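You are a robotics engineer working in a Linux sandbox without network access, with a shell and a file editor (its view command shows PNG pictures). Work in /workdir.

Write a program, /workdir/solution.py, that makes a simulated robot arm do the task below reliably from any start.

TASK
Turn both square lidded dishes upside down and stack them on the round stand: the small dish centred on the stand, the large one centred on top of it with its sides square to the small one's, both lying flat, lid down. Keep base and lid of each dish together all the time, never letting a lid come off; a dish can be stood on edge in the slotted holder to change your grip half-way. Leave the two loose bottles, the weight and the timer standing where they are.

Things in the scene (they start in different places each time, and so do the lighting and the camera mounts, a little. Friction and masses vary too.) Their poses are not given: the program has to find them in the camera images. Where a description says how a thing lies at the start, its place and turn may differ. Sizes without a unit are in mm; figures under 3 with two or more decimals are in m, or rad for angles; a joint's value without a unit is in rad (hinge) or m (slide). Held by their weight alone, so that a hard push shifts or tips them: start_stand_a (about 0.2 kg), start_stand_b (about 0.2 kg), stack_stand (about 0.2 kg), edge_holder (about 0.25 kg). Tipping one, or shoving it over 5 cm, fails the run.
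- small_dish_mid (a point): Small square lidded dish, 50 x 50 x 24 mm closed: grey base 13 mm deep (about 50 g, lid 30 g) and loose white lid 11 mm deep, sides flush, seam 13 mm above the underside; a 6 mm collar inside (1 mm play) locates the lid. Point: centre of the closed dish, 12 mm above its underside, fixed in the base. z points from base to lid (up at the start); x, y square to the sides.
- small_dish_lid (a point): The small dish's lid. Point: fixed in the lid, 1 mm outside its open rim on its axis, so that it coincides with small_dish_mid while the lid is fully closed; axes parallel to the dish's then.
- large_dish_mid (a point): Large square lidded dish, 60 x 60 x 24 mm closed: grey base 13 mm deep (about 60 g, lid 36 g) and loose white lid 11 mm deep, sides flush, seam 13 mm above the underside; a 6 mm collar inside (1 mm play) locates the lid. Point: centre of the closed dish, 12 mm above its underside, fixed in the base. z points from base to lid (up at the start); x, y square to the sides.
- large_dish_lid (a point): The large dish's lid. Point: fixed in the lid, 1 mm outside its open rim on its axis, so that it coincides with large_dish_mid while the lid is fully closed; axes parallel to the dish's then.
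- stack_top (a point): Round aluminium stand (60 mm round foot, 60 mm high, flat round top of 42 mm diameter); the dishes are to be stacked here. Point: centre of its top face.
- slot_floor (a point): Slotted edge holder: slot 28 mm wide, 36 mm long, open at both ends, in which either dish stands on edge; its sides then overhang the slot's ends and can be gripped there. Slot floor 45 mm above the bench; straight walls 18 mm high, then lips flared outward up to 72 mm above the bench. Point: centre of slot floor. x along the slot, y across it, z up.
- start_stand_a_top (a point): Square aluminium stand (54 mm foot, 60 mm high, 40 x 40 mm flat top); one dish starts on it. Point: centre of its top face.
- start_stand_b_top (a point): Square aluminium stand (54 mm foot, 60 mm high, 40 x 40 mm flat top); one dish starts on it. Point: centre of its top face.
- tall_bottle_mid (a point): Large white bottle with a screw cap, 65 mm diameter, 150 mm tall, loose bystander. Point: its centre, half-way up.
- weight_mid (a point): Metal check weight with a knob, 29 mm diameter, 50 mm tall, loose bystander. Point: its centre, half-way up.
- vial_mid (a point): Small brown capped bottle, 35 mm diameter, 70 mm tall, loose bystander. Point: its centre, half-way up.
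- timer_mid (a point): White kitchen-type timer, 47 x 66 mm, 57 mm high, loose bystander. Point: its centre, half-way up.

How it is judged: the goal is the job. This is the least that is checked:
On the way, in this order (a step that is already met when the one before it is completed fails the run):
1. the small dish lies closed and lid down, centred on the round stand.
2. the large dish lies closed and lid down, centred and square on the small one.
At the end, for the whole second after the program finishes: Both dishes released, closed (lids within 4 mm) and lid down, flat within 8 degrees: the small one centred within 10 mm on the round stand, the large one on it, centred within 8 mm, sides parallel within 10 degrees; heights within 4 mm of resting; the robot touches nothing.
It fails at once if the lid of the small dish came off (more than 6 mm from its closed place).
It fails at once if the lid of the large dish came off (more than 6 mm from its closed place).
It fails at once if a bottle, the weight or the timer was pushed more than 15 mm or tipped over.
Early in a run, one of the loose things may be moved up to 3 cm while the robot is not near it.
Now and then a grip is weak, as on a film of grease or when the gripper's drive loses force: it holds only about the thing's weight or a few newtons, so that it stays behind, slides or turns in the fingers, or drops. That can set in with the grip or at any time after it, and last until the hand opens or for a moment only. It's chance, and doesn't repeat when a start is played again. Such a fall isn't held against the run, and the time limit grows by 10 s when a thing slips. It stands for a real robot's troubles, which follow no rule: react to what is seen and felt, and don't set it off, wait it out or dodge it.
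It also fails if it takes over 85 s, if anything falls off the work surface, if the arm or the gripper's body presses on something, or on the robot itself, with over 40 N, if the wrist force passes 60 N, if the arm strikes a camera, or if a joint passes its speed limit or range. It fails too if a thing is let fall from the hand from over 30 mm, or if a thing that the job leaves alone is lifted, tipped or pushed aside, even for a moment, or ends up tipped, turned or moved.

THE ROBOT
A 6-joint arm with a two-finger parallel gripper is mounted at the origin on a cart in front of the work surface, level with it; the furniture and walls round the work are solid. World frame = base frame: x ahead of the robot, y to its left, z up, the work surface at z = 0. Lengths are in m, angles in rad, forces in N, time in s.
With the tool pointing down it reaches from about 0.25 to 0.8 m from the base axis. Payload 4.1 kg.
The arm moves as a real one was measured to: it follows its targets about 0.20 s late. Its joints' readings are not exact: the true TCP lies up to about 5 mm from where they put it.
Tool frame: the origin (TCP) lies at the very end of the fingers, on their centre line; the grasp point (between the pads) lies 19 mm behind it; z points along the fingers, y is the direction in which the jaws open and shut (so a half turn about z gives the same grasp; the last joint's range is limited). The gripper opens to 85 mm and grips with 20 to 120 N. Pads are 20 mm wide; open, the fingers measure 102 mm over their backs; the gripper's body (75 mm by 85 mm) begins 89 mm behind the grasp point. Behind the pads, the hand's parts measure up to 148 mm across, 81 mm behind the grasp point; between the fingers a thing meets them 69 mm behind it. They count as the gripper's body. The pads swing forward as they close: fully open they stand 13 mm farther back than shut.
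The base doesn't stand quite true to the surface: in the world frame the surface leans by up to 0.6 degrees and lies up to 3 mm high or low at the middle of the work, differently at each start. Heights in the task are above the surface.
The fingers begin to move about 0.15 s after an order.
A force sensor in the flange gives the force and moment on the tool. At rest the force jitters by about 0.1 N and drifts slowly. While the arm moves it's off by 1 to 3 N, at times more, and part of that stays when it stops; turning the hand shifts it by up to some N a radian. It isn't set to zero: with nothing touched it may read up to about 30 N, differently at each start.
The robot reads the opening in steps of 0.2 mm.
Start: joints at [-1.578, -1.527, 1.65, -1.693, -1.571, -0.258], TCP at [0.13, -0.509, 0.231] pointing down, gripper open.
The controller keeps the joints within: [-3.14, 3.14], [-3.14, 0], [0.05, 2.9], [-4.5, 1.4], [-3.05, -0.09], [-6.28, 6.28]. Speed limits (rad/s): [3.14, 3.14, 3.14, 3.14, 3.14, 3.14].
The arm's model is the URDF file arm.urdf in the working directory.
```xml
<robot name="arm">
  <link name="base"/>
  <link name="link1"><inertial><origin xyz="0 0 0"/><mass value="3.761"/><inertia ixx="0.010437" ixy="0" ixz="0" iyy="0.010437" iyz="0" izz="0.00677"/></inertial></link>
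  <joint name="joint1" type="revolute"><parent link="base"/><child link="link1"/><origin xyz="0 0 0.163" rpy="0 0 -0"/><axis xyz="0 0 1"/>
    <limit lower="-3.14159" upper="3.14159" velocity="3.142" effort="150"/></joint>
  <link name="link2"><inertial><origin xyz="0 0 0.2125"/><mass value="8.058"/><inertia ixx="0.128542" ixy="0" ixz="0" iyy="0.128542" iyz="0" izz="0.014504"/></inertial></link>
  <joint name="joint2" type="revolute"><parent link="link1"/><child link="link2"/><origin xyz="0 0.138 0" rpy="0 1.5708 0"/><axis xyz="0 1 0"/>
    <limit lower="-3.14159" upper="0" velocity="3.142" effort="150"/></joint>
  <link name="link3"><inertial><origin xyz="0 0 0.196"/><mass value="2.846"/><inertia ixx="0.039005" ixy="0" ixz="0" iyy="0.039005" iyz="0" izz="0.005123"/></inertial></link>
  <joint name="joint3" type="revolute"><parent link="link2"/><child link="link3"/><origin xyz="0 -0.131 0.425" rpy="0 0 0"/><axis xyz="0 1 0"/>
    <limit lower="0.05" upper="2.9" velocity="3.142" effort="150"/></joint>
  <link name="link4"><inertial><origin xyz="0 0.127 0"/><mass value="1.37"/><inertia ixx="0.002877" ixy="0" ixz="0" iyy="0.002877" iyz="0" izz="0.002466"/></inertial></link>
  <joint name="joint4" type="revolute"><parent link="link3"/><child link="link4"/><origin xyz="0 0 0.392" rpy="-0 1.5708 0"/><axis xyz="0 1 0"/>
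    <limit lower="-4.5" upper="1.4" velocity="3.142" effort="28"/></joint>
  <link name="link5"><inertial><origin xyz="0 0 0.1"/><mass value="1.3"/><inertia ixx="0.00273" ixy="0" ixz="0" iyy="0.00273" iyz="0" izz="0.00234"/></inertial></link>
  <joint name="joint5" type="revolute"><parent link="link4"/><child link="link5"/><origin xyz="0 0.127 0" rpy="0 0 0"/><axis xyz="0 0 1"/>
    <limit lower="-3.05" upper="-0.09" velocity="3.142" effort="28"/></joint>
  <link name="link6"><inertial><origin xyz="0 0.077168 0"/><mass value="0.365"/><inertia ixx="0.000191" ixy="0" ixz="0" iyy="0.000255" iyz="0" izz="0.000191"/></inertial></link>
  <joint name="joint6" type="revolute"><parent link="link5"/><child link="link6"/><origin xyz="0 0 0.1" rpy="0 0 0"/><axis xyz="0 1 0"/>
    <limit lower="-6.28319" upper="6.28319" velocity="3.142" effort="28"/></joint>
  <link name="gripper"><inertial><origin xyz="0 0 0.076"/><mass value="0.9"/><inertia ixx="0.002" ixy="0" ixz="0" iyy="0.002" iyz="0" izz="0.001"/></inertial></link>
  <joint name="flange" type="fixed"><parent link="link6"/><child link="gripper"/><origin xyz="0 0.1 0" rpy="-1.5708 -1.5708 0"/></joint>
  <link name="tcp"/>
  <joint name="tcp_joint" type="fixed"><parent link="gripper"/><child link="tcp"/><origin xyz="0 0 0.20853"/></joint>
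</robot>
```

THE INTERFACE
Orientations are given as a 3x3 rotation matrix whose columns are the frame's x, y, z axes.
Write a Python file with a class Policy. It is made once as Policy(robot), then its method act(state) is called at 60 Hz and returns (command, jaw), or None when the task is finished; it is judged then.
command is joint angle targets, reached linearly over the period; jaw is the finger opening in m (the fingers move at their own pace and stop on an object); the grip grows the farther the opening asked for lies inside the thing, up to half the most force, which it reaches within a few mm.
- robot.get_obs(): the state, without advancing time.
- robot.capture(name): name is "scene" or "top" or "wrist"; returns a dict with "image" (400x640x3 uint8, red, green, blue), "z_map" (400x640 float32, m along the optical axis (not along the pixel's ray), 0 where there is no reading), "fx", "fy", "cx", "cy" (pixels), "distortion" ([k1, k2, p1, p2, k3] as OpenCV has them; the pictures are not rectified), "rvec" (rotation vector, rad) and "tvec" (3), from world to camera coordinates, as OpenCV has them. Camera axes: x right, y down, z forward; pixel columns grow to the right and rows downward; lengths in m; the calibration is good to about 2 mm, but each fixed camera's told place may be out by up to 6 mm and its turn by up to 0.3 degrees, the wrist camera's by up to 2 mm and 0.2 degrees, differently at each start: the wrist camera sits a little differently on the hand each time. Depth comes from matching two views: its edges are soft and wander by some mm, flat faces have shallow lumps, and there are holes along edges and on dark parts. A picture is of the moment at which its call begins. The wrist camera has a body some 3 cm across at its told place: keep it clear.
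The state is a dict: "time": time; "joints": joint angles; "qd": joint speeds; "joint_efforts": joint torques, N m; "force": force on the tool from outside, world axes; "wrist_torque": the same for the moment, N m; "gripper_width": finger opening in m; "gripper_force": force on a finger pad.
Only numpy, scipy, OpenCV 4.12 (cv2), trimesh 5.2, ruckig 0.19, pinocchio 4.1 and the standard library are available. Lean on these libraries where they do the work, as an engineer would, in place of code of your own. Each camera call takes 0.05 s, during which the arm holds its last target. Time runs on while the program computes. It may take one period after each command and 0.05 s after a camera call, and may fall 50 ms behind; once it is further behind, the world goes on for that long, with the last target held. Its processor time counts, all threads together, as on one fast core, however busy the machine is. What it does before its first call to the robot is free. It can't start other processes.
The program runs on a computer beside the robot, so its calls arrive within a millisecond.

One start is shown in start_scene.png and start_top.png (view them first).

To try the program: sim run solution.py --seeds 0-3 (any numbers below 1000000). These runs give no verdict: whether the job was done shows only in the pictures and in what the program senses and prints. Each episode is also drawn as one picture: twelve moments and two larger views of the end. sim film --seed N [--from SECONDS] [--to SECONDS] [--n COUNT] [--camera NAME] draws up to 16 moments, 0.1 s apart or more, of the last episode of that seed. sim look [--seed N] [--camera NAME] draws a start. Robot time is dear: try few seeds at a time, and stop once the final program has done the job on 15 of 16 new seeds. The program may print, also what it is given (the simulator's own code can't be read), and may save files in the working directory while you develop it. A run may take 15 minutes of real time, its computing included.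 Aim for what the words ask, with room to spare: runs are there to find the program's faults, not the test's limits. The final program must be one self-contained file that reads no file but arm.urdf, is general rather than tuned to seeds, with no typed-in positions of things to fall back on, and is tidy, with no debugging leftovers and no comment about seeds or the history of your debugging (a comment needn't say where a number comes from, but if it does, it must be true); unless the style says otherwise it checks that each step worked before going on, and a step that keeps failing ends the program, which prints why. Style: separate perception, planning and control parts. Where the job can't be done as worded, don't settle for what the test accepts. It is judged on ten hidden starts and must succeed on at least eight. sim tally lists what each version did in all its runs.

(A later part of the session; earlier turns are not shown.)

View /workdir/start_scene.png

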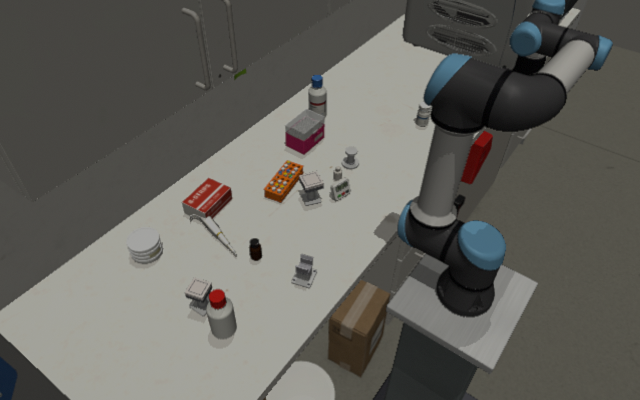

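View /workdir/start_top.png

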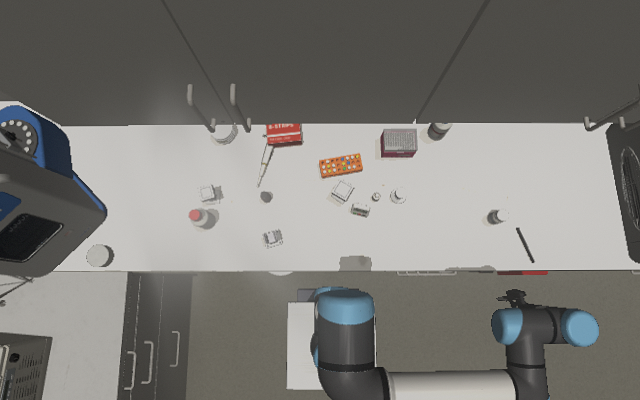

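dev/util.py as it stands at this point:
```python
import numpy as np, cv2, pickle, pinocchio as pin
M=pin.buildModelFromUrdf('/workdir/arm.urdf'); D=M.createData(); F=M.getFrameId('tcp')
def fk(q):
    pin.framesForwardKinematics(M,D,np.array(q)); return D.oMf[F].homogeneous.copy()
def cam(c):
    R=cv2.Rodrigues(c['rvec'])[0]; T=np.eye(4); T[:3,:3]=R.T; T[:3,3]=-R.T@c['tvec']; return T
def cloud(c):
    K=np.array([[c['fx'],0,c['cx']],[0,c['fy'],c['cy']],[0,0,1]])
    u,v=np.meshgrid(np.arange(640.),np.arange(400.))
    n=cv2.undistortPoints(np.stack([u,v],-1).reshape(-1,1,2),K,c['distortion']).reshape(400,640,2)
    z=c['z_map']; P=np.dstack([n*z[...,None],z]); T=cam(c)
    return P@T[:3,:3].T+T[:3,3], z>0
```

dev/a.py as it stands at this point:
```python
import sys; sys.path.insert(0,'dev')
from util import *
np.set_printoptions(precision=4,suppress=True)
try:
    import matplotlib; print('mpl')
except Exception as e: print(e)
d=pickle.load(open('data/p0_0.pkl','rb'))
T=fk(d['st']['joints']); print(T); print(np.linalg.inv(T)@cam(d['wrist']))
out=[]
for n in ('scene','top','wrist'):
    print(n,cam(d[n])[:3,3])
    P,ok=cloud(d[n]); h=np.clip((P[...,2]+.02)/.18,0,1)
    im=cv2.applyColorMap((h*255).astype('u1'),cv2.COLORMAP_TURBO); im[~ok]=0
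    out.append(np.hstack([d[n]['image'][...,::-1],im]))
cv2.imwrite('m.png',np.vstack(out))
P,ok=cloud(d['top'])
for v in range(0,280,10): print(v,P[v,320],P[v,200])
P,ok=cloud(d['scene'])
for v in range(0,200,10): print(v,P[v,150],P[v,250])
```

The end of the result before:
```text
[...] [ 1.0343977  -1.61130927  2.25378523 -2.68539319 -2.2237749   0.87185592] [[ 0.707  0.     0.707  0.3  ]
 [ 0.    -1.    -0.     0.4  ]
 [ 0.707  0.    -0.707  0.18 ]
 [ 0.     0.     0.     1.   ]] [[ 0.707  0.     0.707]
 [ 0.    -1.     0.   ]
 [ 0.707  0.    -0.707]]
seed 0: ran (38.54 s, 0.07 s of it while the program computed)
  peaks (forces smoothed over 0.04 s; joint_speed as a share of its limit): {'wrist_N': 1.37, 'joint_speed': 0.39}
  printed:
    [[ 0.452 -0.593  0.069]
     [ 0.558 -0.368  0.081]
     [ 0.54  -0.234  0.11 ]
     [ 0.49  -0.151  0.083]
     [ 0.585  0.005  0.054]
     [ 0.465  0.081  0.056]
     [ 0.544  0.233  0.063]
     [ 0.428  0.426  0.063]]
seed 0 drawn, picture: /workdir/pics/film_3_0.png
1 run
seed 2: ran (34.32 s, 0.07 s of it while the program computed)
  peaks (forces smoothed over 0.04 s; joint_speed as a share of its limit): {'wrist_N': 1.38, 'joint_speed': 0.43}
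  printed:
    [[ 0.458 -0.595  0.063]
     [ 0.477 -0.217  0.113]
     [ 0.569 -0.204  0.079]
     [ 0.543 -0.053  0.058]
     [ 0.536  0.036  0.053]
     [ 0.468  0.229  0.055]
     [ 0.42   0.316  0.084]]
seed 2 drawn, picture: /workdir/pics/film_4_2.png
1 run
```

```bash
cd /workdir; cat > dev/a.py <<'E'
import sys; sys.path.insert(0,'dev')
from util import *
np.set_printoptions(precision=4,suppress=True)
caps,log=pickle.load(open('data/p1_0.pkl','rb'))
out=[]
for c in caps:
    if c['tag']=='survey' or (c['tag']=='jaw' and len(out)<4):
        P,ok=cloud(c); h=np.clip((P[...,2]+.01)/.11,0,1)
        im=cv2.applyColorMap((h*255).astype('u1'),cv2.COLORMAP_TURBO); im[~ok]=0
        out.append(np.hstack([c['image'][...,::-1],im]))
cv2.imwrite('m.png',np.vstack(out))
out=[]
for c in caps:
    if c['tag'] in('down','tilt'):
        P,ok=cloud(c); h=np.clip((P[...,2]+.01)/.11,0,1)
        im=cv2.applyColorMap((h*255).astype('u1'),cv2.COLORMAP_TURBO); im[~ok]=0
        u,v=(320,165) if c['tag']=='down' else (340,165)
        out.append(cv2.resize(np.hstack([x[v-65:v+65,u-65:u+65] for x in (c['image'][...,::-1],im)]),None,fx=3,fy=3,interpolation=cv2.INTER_CUBIC))
cv2.imwrite('m2.png',np.vstack([np.hstack(out[i:i+2]) for i in range(0,len(out),2)]))
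t=np.array([s['time'] for s,o in log]); q=np.array([s['joints'] for s,o in log]); c=np.array([o[0] for s,o in log])
for i in range(0,150,5): print(round(t[i],3),c[i,0].round(4),q[i,0].round(4),log[i][0]['force'].round(1))
for s,o in log[-288:][::4]: print(round(s['time'],2),o[1],s['gripper_width'],s['gripper_force'],end=' | ')
E
python3 dev/a.py
```

View /workdir/m.png

View /workdir/m2.png

```text
0.0 -1.5781 -1.5781 [  4.8   9.2 -15.4]
0.233 -1.5763 -1.5781 [  4.7   9.2 -15.4]
0.317 -1.5677 -1.5776 [  4.4   9.  -15.1]
0.4 -1.5492 -1.575 [  3.5   8.9 -14.9]
0.483 -1.5195 -1.5669 [  3.7   8.6 -15.4]
0.567 -1.4788 -1.5507 [  3.1   9.7 -17. ]
0.65 -1.4288 -1.5247 [  2.2  10.  -15.2]
0.733 -1.3721 -1.4886 [  1.1   7.5 -15.5]
0.817 -1.3118 -1.4435 [ -0.    8.3 -14.7]
0.9 -1.2514 -1.3913 [  1.1   7.2 -16.1]
0.983 -1.1947 -1.3348 [  0.6   7.2 -17.5]
1.067 -1.1447 -1.2769 [  1.3  10.5 -16. ]
1.15 -1.104 -1.2211 [  2.3   8.2 -16.2]
1.233 -1.0743 -1.1706 [  1.2   8.6 -16.6]
1.317 -1.0558 -1.1278 [ -0.8   7.9 -17.3]
1.4 -1.0472 -1.0946 [  0.7   9.4 -17.2]
1.483 -1.0454 -1.0716 [  0.6   7.8 -16.2]
1.567 -1.0454 -1.0579 [ -0.4   7.2 -16.7]
1.65 -1.0454 -1.0509 [  0.4   7.2 -16.3]
1.733 -1.0454 -1.0479 [  0.    6.8 -16.9]
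1.817 -1.0454 -1.0465 [ -0.1   6.4 -17.1]
1.9 -1.0454 -1.0458 [  0.1   6.5 -16.9]
1.983 -1.0454 -1.0455 [  0.    6.3 -16.9]
2.067 -1.0454 -1.0455 [  0.1   6.3 -17.1]
2.25 -1.045 -1.0454 [ -0.2   6.6 -17.1]
2.333 -1.0384 -1.0453 [  0.    6.7 -17. ]
2.417 -1.0188 -1.0437 [ -0.3   5.9 -17.2]
2.5 -0.9829 -1.0364 [ -0.7   5.2 -17.1]
2.583 -0.9305 -1.0186 [ -0.6   5.  -16.5]
2.667 -0.8643 -0.9875 [ -0.4   5.  -17.1]
32.02 0.06 0.085015 0.0 | 32.23 0.06 0.085015 0.0 | 32.3 0.06 0.085015 0.0 | 32.37 0.06 0.079135 0.0 | 32.43 0.06 0.06909 0.0 | 32.5 0.06 0.060515 0.0 | 32.57 0.06 0.060024999999999995 0.0 | 32.63 0.06 0.060024999999999995 0.0 | 32.7 0.06 0.060024999999999995 0.0 | 32.77 0.06 0.060024999999999995 0.0 | 32.83 0.06 0.060024999999999995 0.0 | 32.9 0.06 0.060024999999999995 0.0 | 32.97 0.06 0.060024999999999995 0.0 | 33.03 0.06 0.060024999999999995 0.0 | 33.1 0.06 0.060024999999999995 0.0 | 33.17 0.06 0.060024999999999995 0.0 | 33.23 0.06 0.060024999999999995 0.0 | 33.3 0.06 0.060024999999999995 0.0 | 33.37 0.05 0.060024999999999995 0.0 | 33.48 0.05 0.060024999999999995 0.0 | 33.55 0.05 0.060024999999999995 0.0 | 33.62 0.05 0.054145 0.0 | 33.68 0.05 0.04998 0.0 | 33.75 0.05 0.04998 0.0 | 33.82 0.05 0.04998 0.0 | 33.88 0.05 0.04998 0.0 | 33.95 0.05 0.04998 0.0 | 34.02 0.05 0.04998 0.0 | 34.08 0.05 0.04998 0.0 | 34.15 0.05 0.04998 0.0 | 34.22 0.05 0.04998 0.0 | 34.28 0.05 0.04998 0.0 | 34.35 0.05 0.04998 0.0 | 34.42 0.05 0.04998 0.0 | 34.48 0.05 0.04998 0.0 | 34.55 0.05 0.04998 0.0 | 34.62 0 0.04998 0.0 | 34.73 0 0.04998 0.0 | 34.8 0 0.04998 0.0 | 34.87 0 0.0441 0.0 | 34.93 0 0.034055 0.0 | 35.0 0 0.02401 0.0 | 35.07 0 0.01421 0.0 | 35.13 0 0.004165 0.0 | 35.2 0 0.0 0.0 | 35.27 0 0.0 0.0 | 35.33 0 0.0 0.0 | 35.4 0 0.0 0.0 | 35.47 0 0.0 0.0 | 35.53 0 0.0 0.0 | 35.6 0 0.0 0.0 | 35.67 0 0.0 0.0 | 35.73 0 0.0 0.0 | 35.8 0 0.0 0.0 | 35.87 0.085 0.0 0.0 | 35.98 0.085 0.0 0.0 | 36.05 0.085 0.0 0.0 | 36.12 0.085 0.00588 0.0 | 36.18 0.085 0.015924999999999998 0.0 | 36.25 0.085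 0.02597 0.0 | 36.32 0.085 0.036015 0.0 | 36.38 0.085 0.045815 0.0 | 36.45 0.085 0.05586 0.0 | 36.52 0.085 0.06590499999999999 0.0 | 36.58 0.085 0.07595 0.0 | 36.65 0.085 0.084525 0.0 | 36.72 0.085 0.085015 0.0 | 36.78 0.085 0.085015 0.0 | 36.85 0.085 0.085015 0.0 | 36.92 0.085 0.085015 0.0 | 36.98 0.085 0.085015 0.0 | 37.05 0.085 0.085015 0.0 |
```

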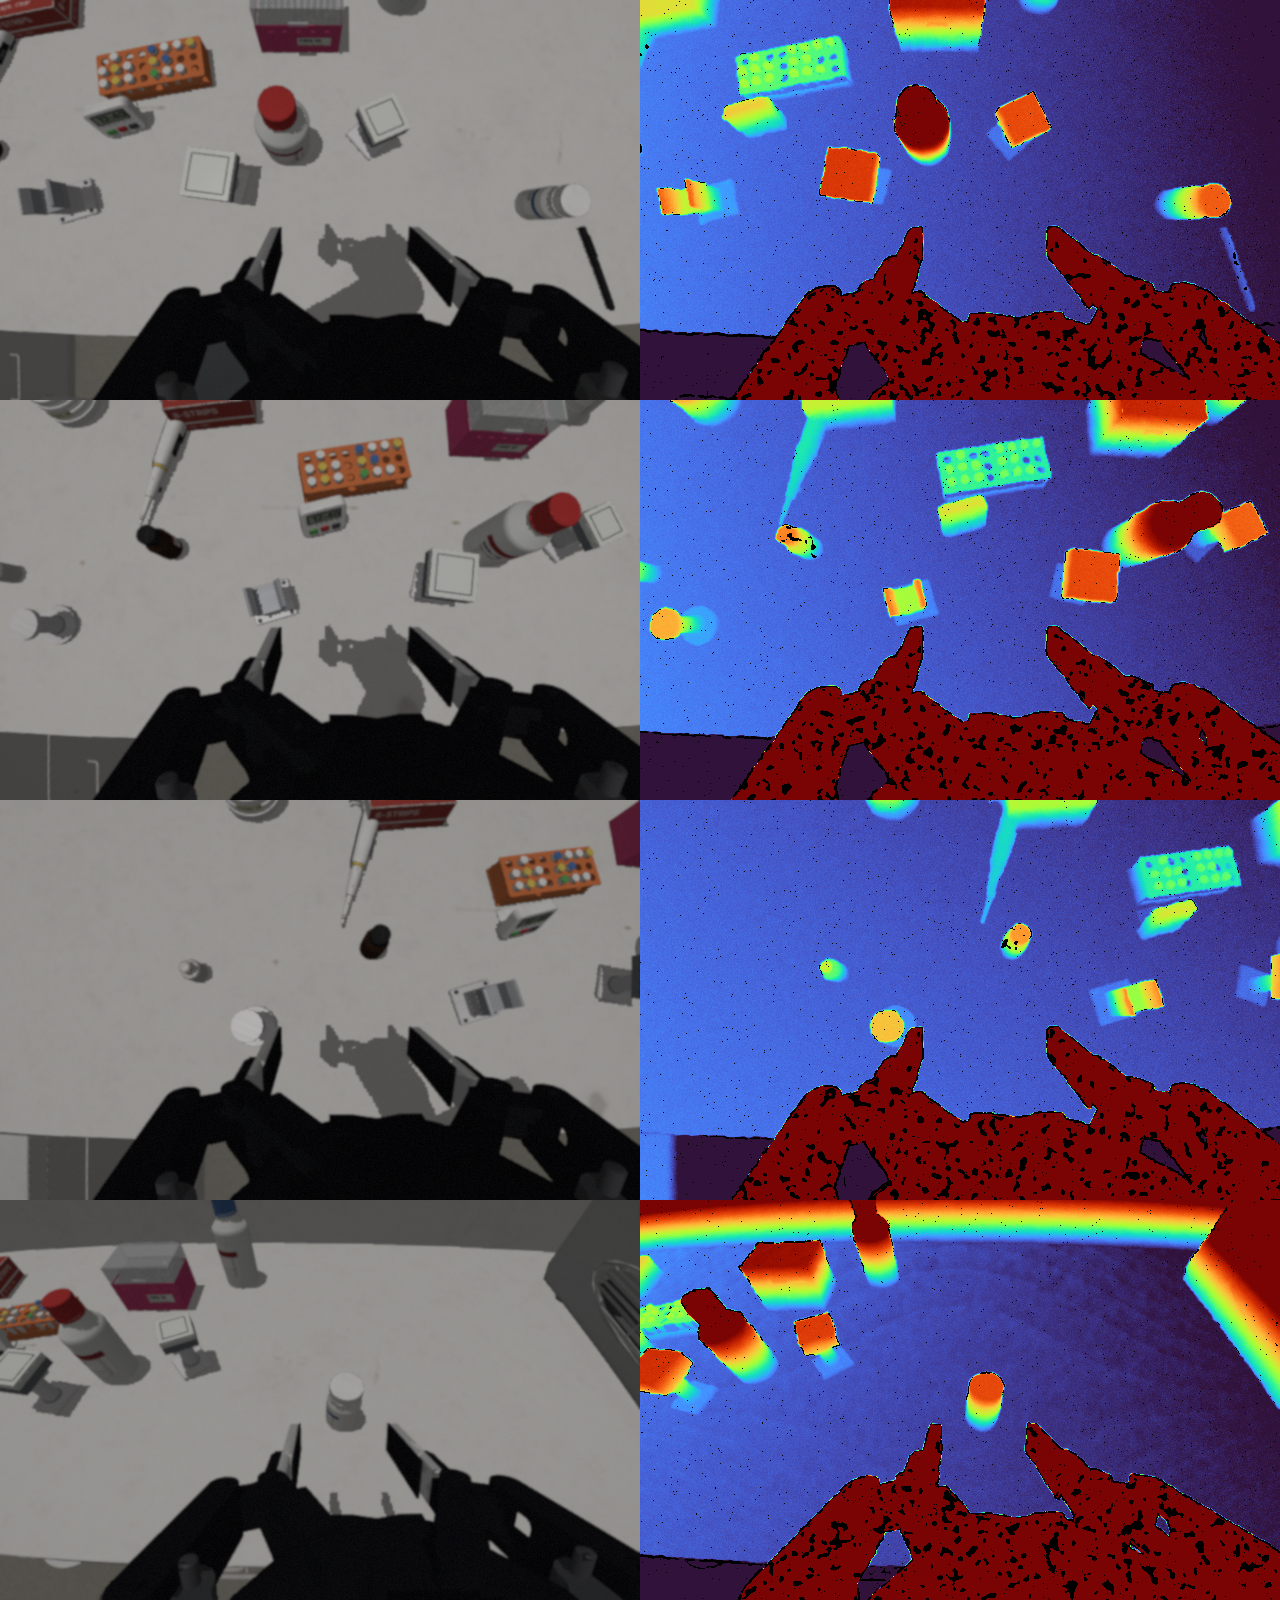

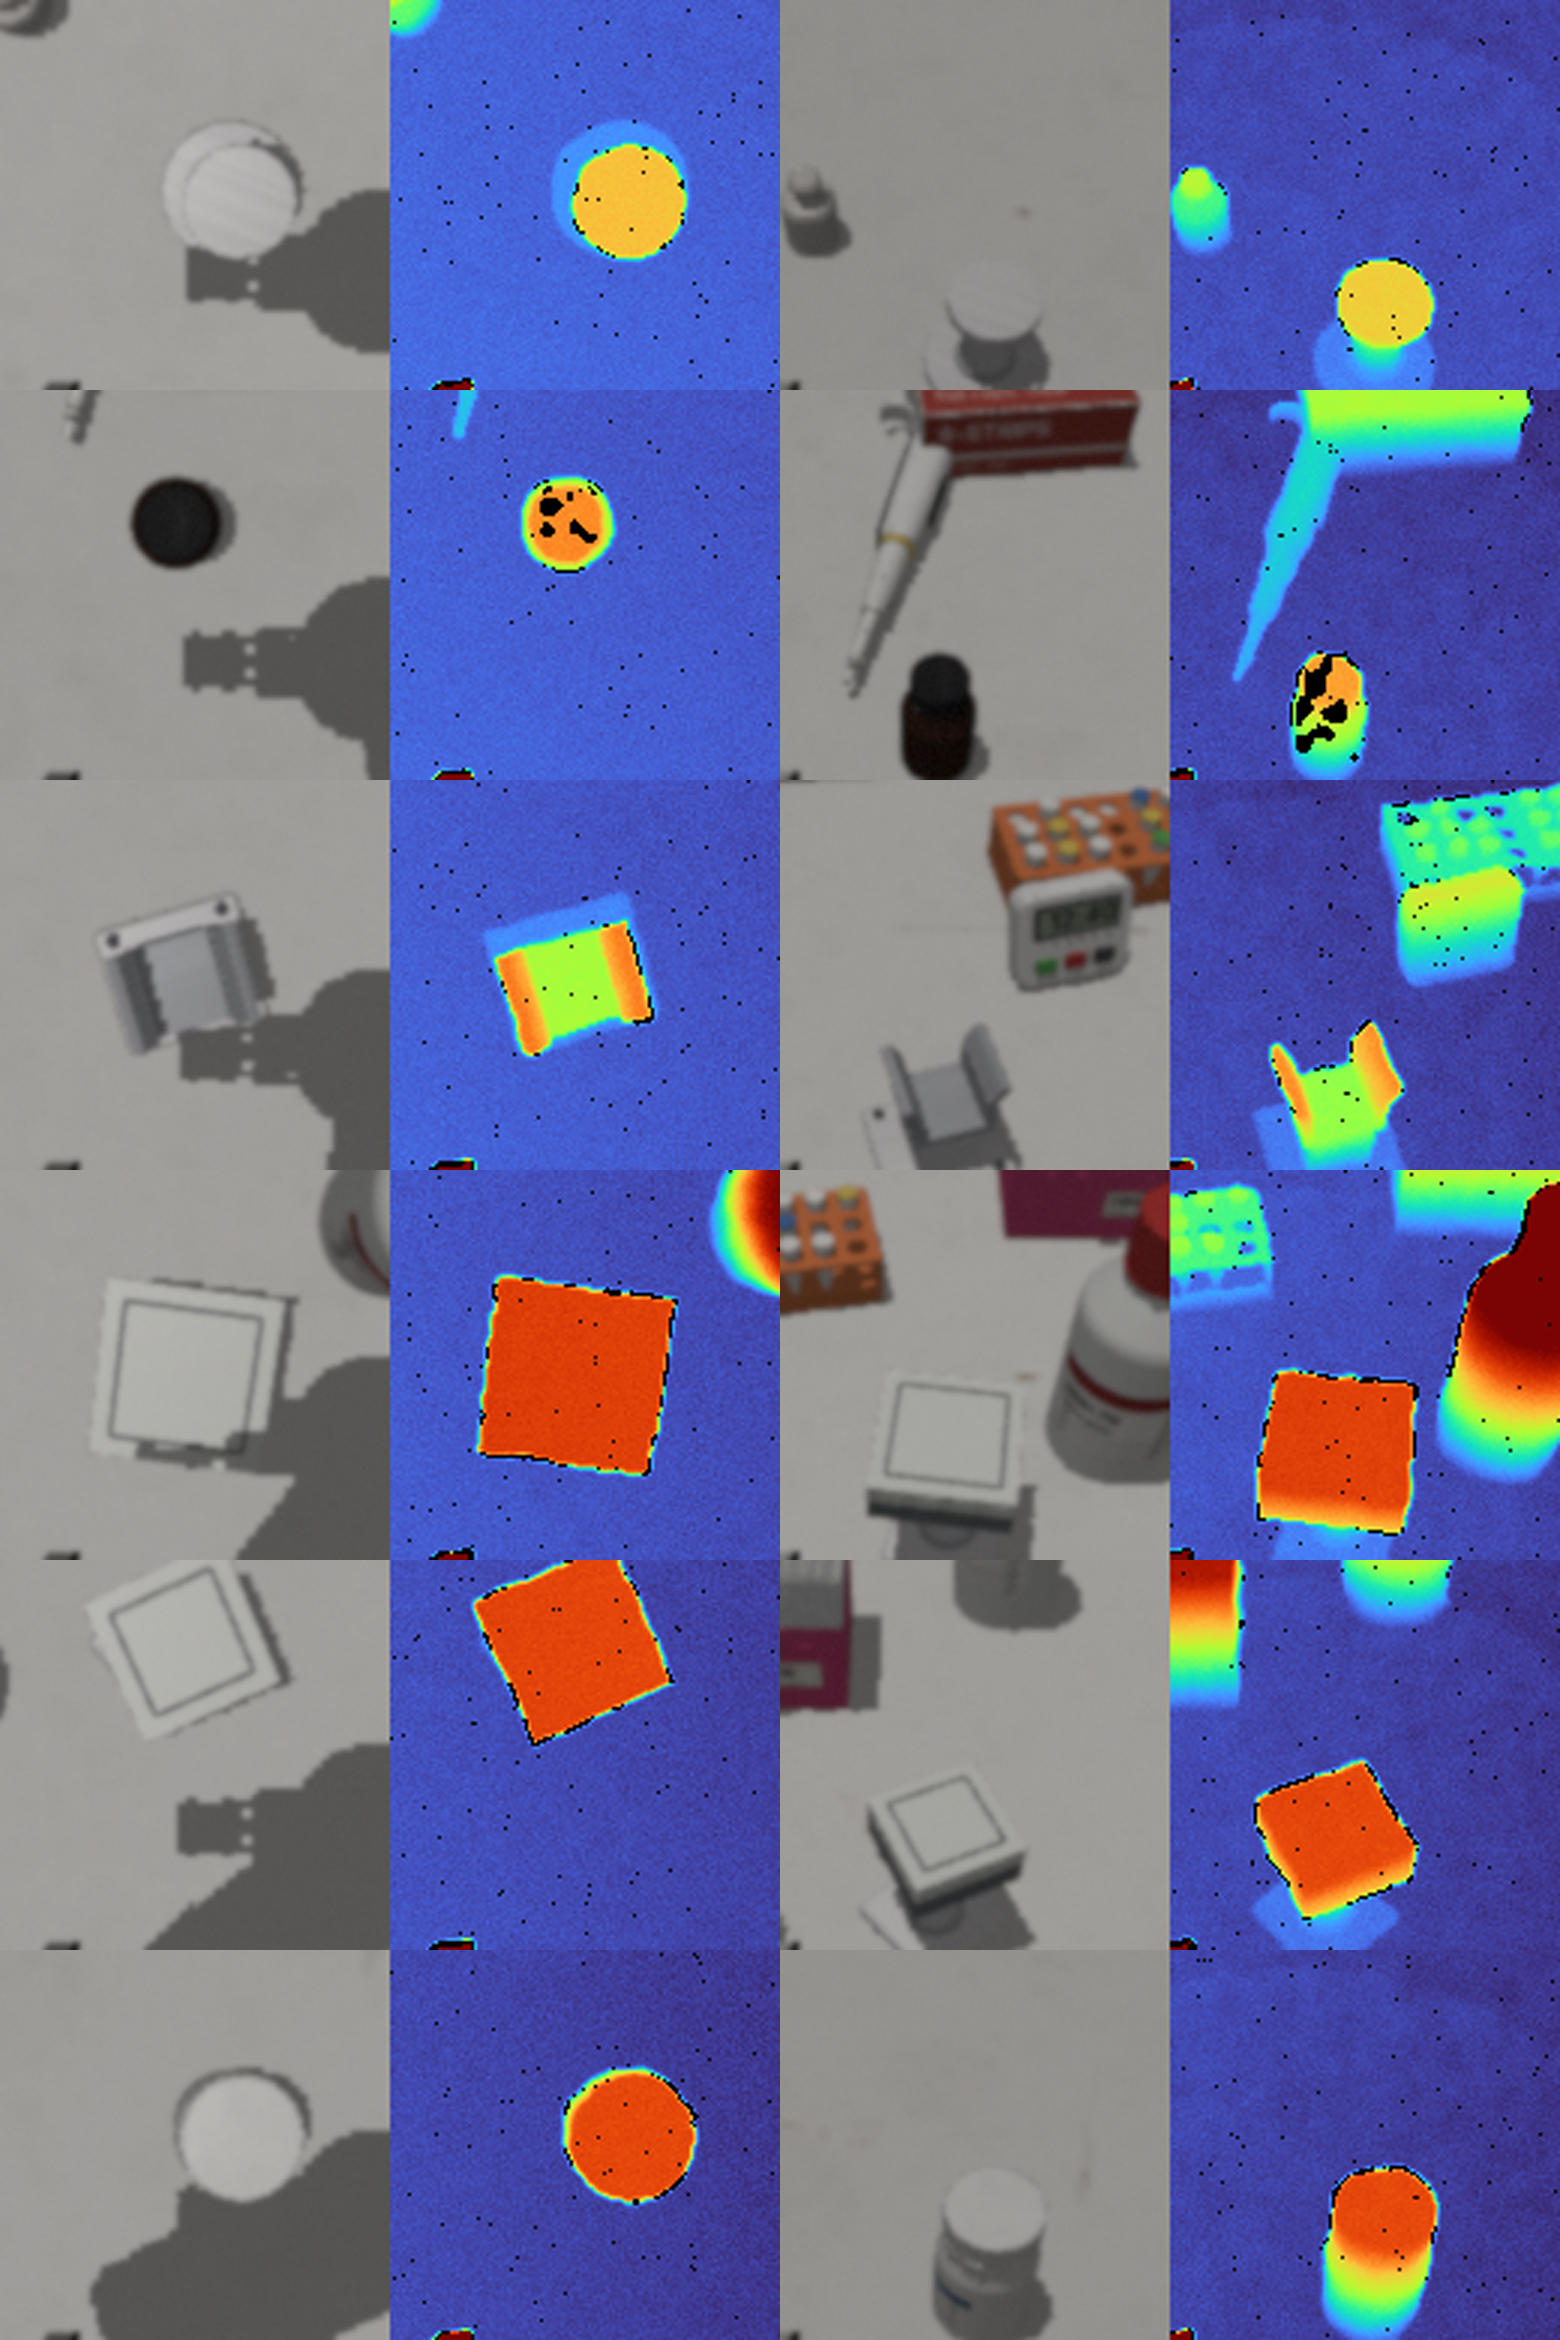

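```bash
cd /workdir; cat > dev/a.py <<'E'
import sys; sys.path.insert(0,'dev')
from util import *
from scipy import ndimage as ni
np.set_printoptions(precision=1,suppress=True,linewidth=200)
for f in (0,1):
  caps,log=pickle.load(open(f'data/p1_{f}.pkl','rb'))
  for c in caps:
    if c['tag']=='jaw': continue
    P,ok=cloud(c); m=ok&(abs(P[...,2])<.02)&(P[...,0]>.3)&(P[...,0]<.8)&(abs(P[...,1])<.7)
    X=P[m][::7]
    if len(X)<500: continue
    for it in range(4):
        A=np.c_[X[:,0]-.5,X[:,1],np.ones(len(X))]; k=np.linalg.lstsq(A,X[:,2],rcond=None)[0]; r=X[:,2]-A@k; X=X[abs(r)<2.5*r.std()]
    print(c['name'],c['tag'],'plane mrad,mm',k*1000,'sd',round(r.std()*1000,2), 'FKdiff',(np.linalg.inv(fk(c['st']['joints']))@cam(c))[:3,3]*1000 if c['name']=='wrist' else '')
    if c['name']!='wrist': continue
    h=P[...,2]-(k[0]*(P[...,0]-.5)+k[1]*P[...,1]+k[2])
    for z in (.084,.06):
        L,n=ni.label(ni.binary_closing(ok&(abs(h-z)<.004)&(c['z_map']>.22)))
        for i in range(1,n+1):
            Q=P[(L==i)&ok&(abs(h-z)<.004)]
            if len(Q)<200: continue
            (cx,cy),(a,b),an=cv2.minAreaRect((Q[:,:2]*1000).astype('f4'))
            if min(a,b)>37 and max(a,b)<66: print('      ',np.array([cx,cy,np.median(Q[:,2])*1000,np.median(h[L==i])*1000,a,b,an]))
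E
python3 dev/a.py
cat > dev/b.py <<'E'
import sys; sys.path.insert(0,'dev')
from util import *
caps,log=pickle.load(open('data/p1_0.pkl','rb'))
def scat(im,a,b,col): 
    for x,y in zip(a,b):
        if 0<=x<im.shape[1] and 0<=y<im.shape[0]: im[int(y),int(x)]=col
rows=[]
for c in [c for c in caps if c['tag']=='jaw']:
    P,ok=cloud(c); T=fk(c['st']['joints']); X=(P[ok&(c['z_map']<.22)]-T[:3,3])@T[:3,:3]*1000
    im=np.full((400,720,3),255,'u1')
    for g in range(0,720,30): im[:,g]=220
    for g in range(0,400,30): im[g]=220
    scat(im,240+X[:,1]*3,30-X[:,2]*3,(0,0,0)); scat(im,600+X[:,0]*3,30-X[:,2]*3,(255,0,0)); rows.append(im)
    t=X[X[:,2]>X[:,2].max()-20]; print(c['st']['gripper_width'],np.percentile(X[:,2],99.97),np.percentile(t[:,0],[1,99]),np.median(t[t[:,1]>0,1]))
# holder
c=[c for c in caps if c['tag']=='down'][2]; P,ok=cloud(c); X=P[ok&(np.hypot(P[...,0]-.465,P[...,1]-.081)<.05)]
Q=X[X[:,2]>.04]; (cx,cy),(a,b),an=cv2.minAreaRect((Q[:,:2]*1000).astype('f4')); print(cx,cy,a,b,an)
an=np.radians(an); R=np.array([[np.cos(an),-np.sin(an)],[np.sin(an),np.cos(an)]])
ims=[np.full((600,720,3),255,'u1') for i in range(2)]
for im in ims:
    im[:,::60]=220; im[::60]=220
for c,col in zip([caps[5],caps[7]]+[c for c in caps if c['tag'] in('down','tilt')][4:6],[(0,150,0),(0,150,150),(0,0,0),(0,0,255)]):
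    P,ok=cloud(c); X=P[ok&(np.hypot(P[...,0]-.465,P[...,1]-.081)<.05)]*1000; U=(X[:,:2]-[cx,cy])@R
    for k in (0,1): scat(ims[k],360+U[:,k]*6,540-X[:,2]*6,col)
cv2.imwrite('m.png',np.vstack([np.hstack(rows[:2]),np.hstack(rows[2:]),np.hstack([cv2.erode(i,np.ones((2,2))) for i in ims])]))
E
python3 dev/b.py
```

View /workdir/m.png

```text
scene  plane mrad,mm [-3.8  9.9 -2.7] sd 3.07 FKdiff 
top  plane mrad,mm [-0.3  5.7  6.4] sd 3.03 FKdiff 
wrist  plane mrad,mm [ 6.8 15.   7.8] sd 0.81 FKdiff [  64.9  -18.4 -189.6]
       [ 455.8 -609.8   83.1   84.8   46.1   40.3    7.1]
       [ 488.7 -147.1   89.3   83.8   65.2   62.9   83.4]
wrist survey plane mrad,mm [-2.2 16.8  3.1] sd 0.79 FKdiff [  64.9  -18.4 -189.6]
       [ 556.7 -366.    80.8   83.9   49.7   50.6   24.1]
       [ 486.1 -150.7   84.6   84.    60.2   60.7   81.4]
       [ 453.9 -612.1   77.8   84.8   38.7   44.5    1.1]
top  plane mrad,mm [-0.4  5.7  6.4] sd 3.14 FKdiff 
wrist survey plane mrad,mm [-7.  14.9 -0.9] sd 0.79 FKdiff [  64.9  -18.4 -189.6]
       [ 556.1 -363.9   77.1   83.8   50.8   61.5   23.9]
       [ 484.8 -151.1   81.    84.    61.2   59.6   82.1]
       [423.6 407.9  65.7  59.9  39.   42.8   1. ]
top  plane mrad,mm [-0.5  5.9  6.4] sd 3.11 FKdiff 
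wrist survey plane mrad,mm [-9.6  8.8 -2.4] sd 0.78 FKdiff [  64.9  -18.5 -189.6]
       [422.2 406.5  61.8  59.9  37.   40.5   6.9]
top  plane mrad,mm [-0.7  6.   6.4] sd 3.24 FKdiff 
wrist down plane mrad,mm [-9.7  9.  -2.1] sd 0.75 FKdiff [  64.9  -18.4 -189.5]
       [423.7 405.6  62.2  59.9  38.9  38.5  87.4]
wrist tilt plane mrad,mm [-7.7  2.4 -2.1] sd 0.77 FKdiff [  64.9  -18.5 -189.6]
       [422.8 404.3  59.3  59.8  38.2  39.9  87.4]
wrist down plane mrad,mm [-9.4 12.1 -1.2] sd 0.75 FKdiff [  64.9  -18.5 -189.6]
       [423.5 406.5  64.2  59.8  40.5  40.7  80.7]
wrist tilt plane mrad,mm [-9.3  6.4 -2.8] sd 0.78 FKdiff [  64.9  -18.4 -189.6]
wrist down plane mrad,mm [-8.5 14.4 -0.6] sd 0.75 FKdiff [  64.9  -18.5 -189.6]
       [ 485.2 -151.9   81.3   84.    64.1   58.9   82.8]
       [423.4 407.   65.7  59.9  38.4  41.2   1.1]
wrist tilt plane mrad,mm [-7.4 12.8 -3.2] sd 0.79 FKdiff [  64.9  -18.4 -189.5]
       [ 557.9 -368.    75.5   83.7   48.8   57.4   24.4]
       [ 487.9 -151.9   79.    83.9   62.9   64.4   82.1]
       [422.4 408.3  62.4  59.8  44.2  37.9  59.6]
wrist down plane mrad,mm [-5.6 16.7  2.1] sd 0.75 FKdiff [  64.9  -18.4 -189.6]
       [ 556.5 -367.1   79.6   84.    50.6   52.5   24. ]
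       [ 485.  -151.1   83.7   84.    59.7   58.8   82.3]
wrist tilt plane mrad,mm [ 0.8 15.2  1.5] sd 0.78 FKdiff [  64.9  -18.4 -189.6]
       [ 558.5 -368.    79.9   83.9   51.    55.7   24.8]
       [ 486.5 -151.1   83.1   83.9   59.4   61.7   81. ]
wrist down plane mrad,mm [-3.3 17.2  4.7] sd 0.75 FKdiff [  64.9  -18.4 -189.6]
       [ 556.6 -367.1   82.2   83.9   49.    49.1   23.9]
       [ 485.8 -151.    86.    83.9   63.7   60.    82.4]
       [ 452.9 -612.4   79.    84.6   42.    44.2   12.5]
wrist tilt plane mrad,mm [ 0.2 14.7  3. ] sd 0.8 FKdiff [  64.9  -18.5 -189.6]
       [ 556.3 -366.4   81.6   84.    52.    49.7   24. ]
       [ 485.  -150.5   84.8   84.    63.    61.    82. ]
       [ 454.3 -613.    78.8   84.8   40.9   45.2   19.4]
wrist down plane mrad,mm [-1.3 16.9  7.1] sd 0.75 FKdiff [  64.9  -18.5 -189.6]
       [ 557.3 -366.6   84.7   83.9   52.    53.1   23.4]
       [ 453.5 -613.1   81.6   84.9   42.1   40.3   37.2]
wrist tilt plane mrad,mm [ 2.6 13.8  5. ] sd 0.77 FKdiff [  64.9  -18.5 -189.6]
       [ 557.3 -367.3   84.    84.    54.5   50.1   26.1]
       [ 485.7 -151.3   86.6   83.8   62.1   61.3   83. ]
       [ 453.  -612.6   81.3   84.9   40.1   43.1   86.3]
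top  plane mrad,mm [-1.   6.   6.4] sd 3.07 FKdiff 
scene  plane mrad,mm [-4.7 10.2 -2.9] sd 3.08 FKdiff 
scene  plane mrad,mm [ 3.2 11.1 -9.4] sd 3.03 FKdiff 
top  plane mrad,mm [3.6 9.2 4.1] sd 3.21 FKdiff 
wrist  plane mrad,mm [ 4.9 14.6  1.2] sd 0.81 FKdiff [  64.9  -18.4 -189.6]
       [ 454.7 -611.    76.8   84.8   40.2   43.9   83.7]
       [539.3 -54.2  60.2  59.6  41.9  37.   49.7]
wrist survey plane mrad,mm [ 0.6 14.9 -2. ] sd 0.78 FKdiff [  64.9  -18.4 -189.6]
       [ 566.  -204.4   78.9   83.9   50.3   48.4   10. ]
       [ 452.7 -612.4   73.5   84.7   39.2   45.1    5.8]
       [551.8 -45.6  57.1  59.8  41.9  38.   48.4]
top  plane mrad,mm [2.2 9.1 4.1] sd 3.17 FKdiff 
wrist survey plane mrad,mm [-4.4 13.  -5. ] sd 0.79 FKdiff [  64.9  -18.4 -189.6]
       [ 563.9 -205.5   76.    84.    49.9   53.4   10.7]
       [413.9 314.9  83.3  83.9  63.9  60.   73.8]
       [550.9 -46.7  54.   59.9  39.9  37.4   5.1]
top  plane mrad,mm [3.7 9.3 4. ] sd 3.24 FKdiff 
wrist survey plane mrad,mm [-7.   6.9 -5.7] sd 0.78 FKdiff [  64.9  -18.4 -189.6]
       [412.2 312.5  81.1  84.   58.5  58.3  73.2]
       [548.6 -48.6  53.5  59.8  39.7  43.4   1.7]
top  plane mrad,mm [2.7 9.3 4.1] sd 3.28 FKdiff 
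wrist down plane mrad,mm [-7.   7.5 -4.9] sd 0.76 FKdiff [  64.9  -18.5 -189.6]
       [412.5 312.4  82.   84.   58.9  59.1  73.1]
wrist tilt plane mrad,mm [-5.8  3.3 -6.5] sd 0.8 FKdiff [  64.9  -18.4 -189.6]
       [413.4 311.7  79.   83.9  58.1  60.9  72.9]
       [549.3 -48.4  52.9  59.8  40.9  40.1   2.3]
wrist down plane mrad,mm [-6.9  9.1 -4.8] sd 0.75 FKdiff [  64.9  -18.4 -189.6]
       [412.3 313.4  82.7  84.   59.4  62.2  73.3]
       [549.5 -47.6  54.4  60.   41.6  39.6  87.5]
wrist tilt plane mrad,mm [-6.7  5.7 -7.1] sd 0.8 FKdiff [  64.9  -18.4 -189.6]
       [ 564.1 -208.4   75.    83.7   51.1   58.5   10.9]
       [410.1 313.4  79.2  83.9  60.8  65.5  74.4]
       [549.8 -47.9  52.3  60.   38.3  41.7  52. ]
wrist down plane mrad,mm [-5.1 12.  -3.9] sd 0.77 FKdiff [  64.9  -18.4 -189.6]
       [ 563.5 -206.6   77.2   83.9   48.9   55.    11.7]
       [413.7 315.2  84.1  83.9  63.   63.   74.8]
       [550.2 -47.2  55.1  59.8  38.5  39.8  31.8]
wrist tilt plane mrad,mm [-4.3 13.2 -6.4] sd 0.83 FKdiff [  64.9  -18.5 -189.6]
       [ 564.5 -205.7   74.4   83.7   50.4   53.6   11.7]
       [413.4 315.3  82.1  84.   64.6  58.4  74.1]
       [550.3 -45.6  52.7  59.9  38.4  40.8  49.2]
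wrist down plane mrad,mm [-4.2 12.9 -3.4] sd 0.77 FKdiff [  64.9  -18.4 -189.6]
       [ 563.9 -204.8   77.7   84.    48.7   51.3   11.8]
       [409.9 303.4  84.7  83.9  40.6  65.1  76.9]
       [551.  -46.2  55.7  59.9  39.9  38.7   0.4]
wrist tilt plane mrad,mm [-1.2 15.  -4.9] sd 0.81 FKdiff [  64.9  -18.4 -189.6]
       [ 564.9 -204.9   76.    84.1   50.7   52.1    9.4]
       [550.4 -46.3  54.   59.7  37.4  40.6  84.6]
wrist down plane mrad,mm [ 1.3 14.   0.4] sd 0.76 FKdiff [  65.   -18.5 -189.5]
       [ 452.7 -613.7   76.6   84.9   40.4   40.4   90. ]
wrist tilt plane mrad,mm [ 4.9 13.8  0. ] sd 0.78 FKdiff [  64.9  -18.4 -189.6]
       [ 566.5 -204.9   81.2   83.8   51.6   52.9    9. ]
       [ 453.8 -613.3   76.1   84.8   40.1   42.2   85. ]
top  plane mrad,mm [3.9 9.1 4.1] sd 3.14 FKdiff 
scene  plane mrad,mm [ 2.  11.3 -9.4] sd 3.13 FKdiff 
0.060024999999999995 9.208403053705984 [-51.62865241   4.97800323] 37.00551899666284
0.04998 10.386167121218524 [-61.08211334   5.4305494 ] 32.30930794882341
0.0 10.289718486595843 [-56.75200608   6.52524327] 7.953932093957022
0.085015 9.349995240833033 [-70.75592387   2.87588221] 54.031564341454256
445.97576904296875 83.05068969726562 63.4677619934082 78.1519775390625 26.591928482055664
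```

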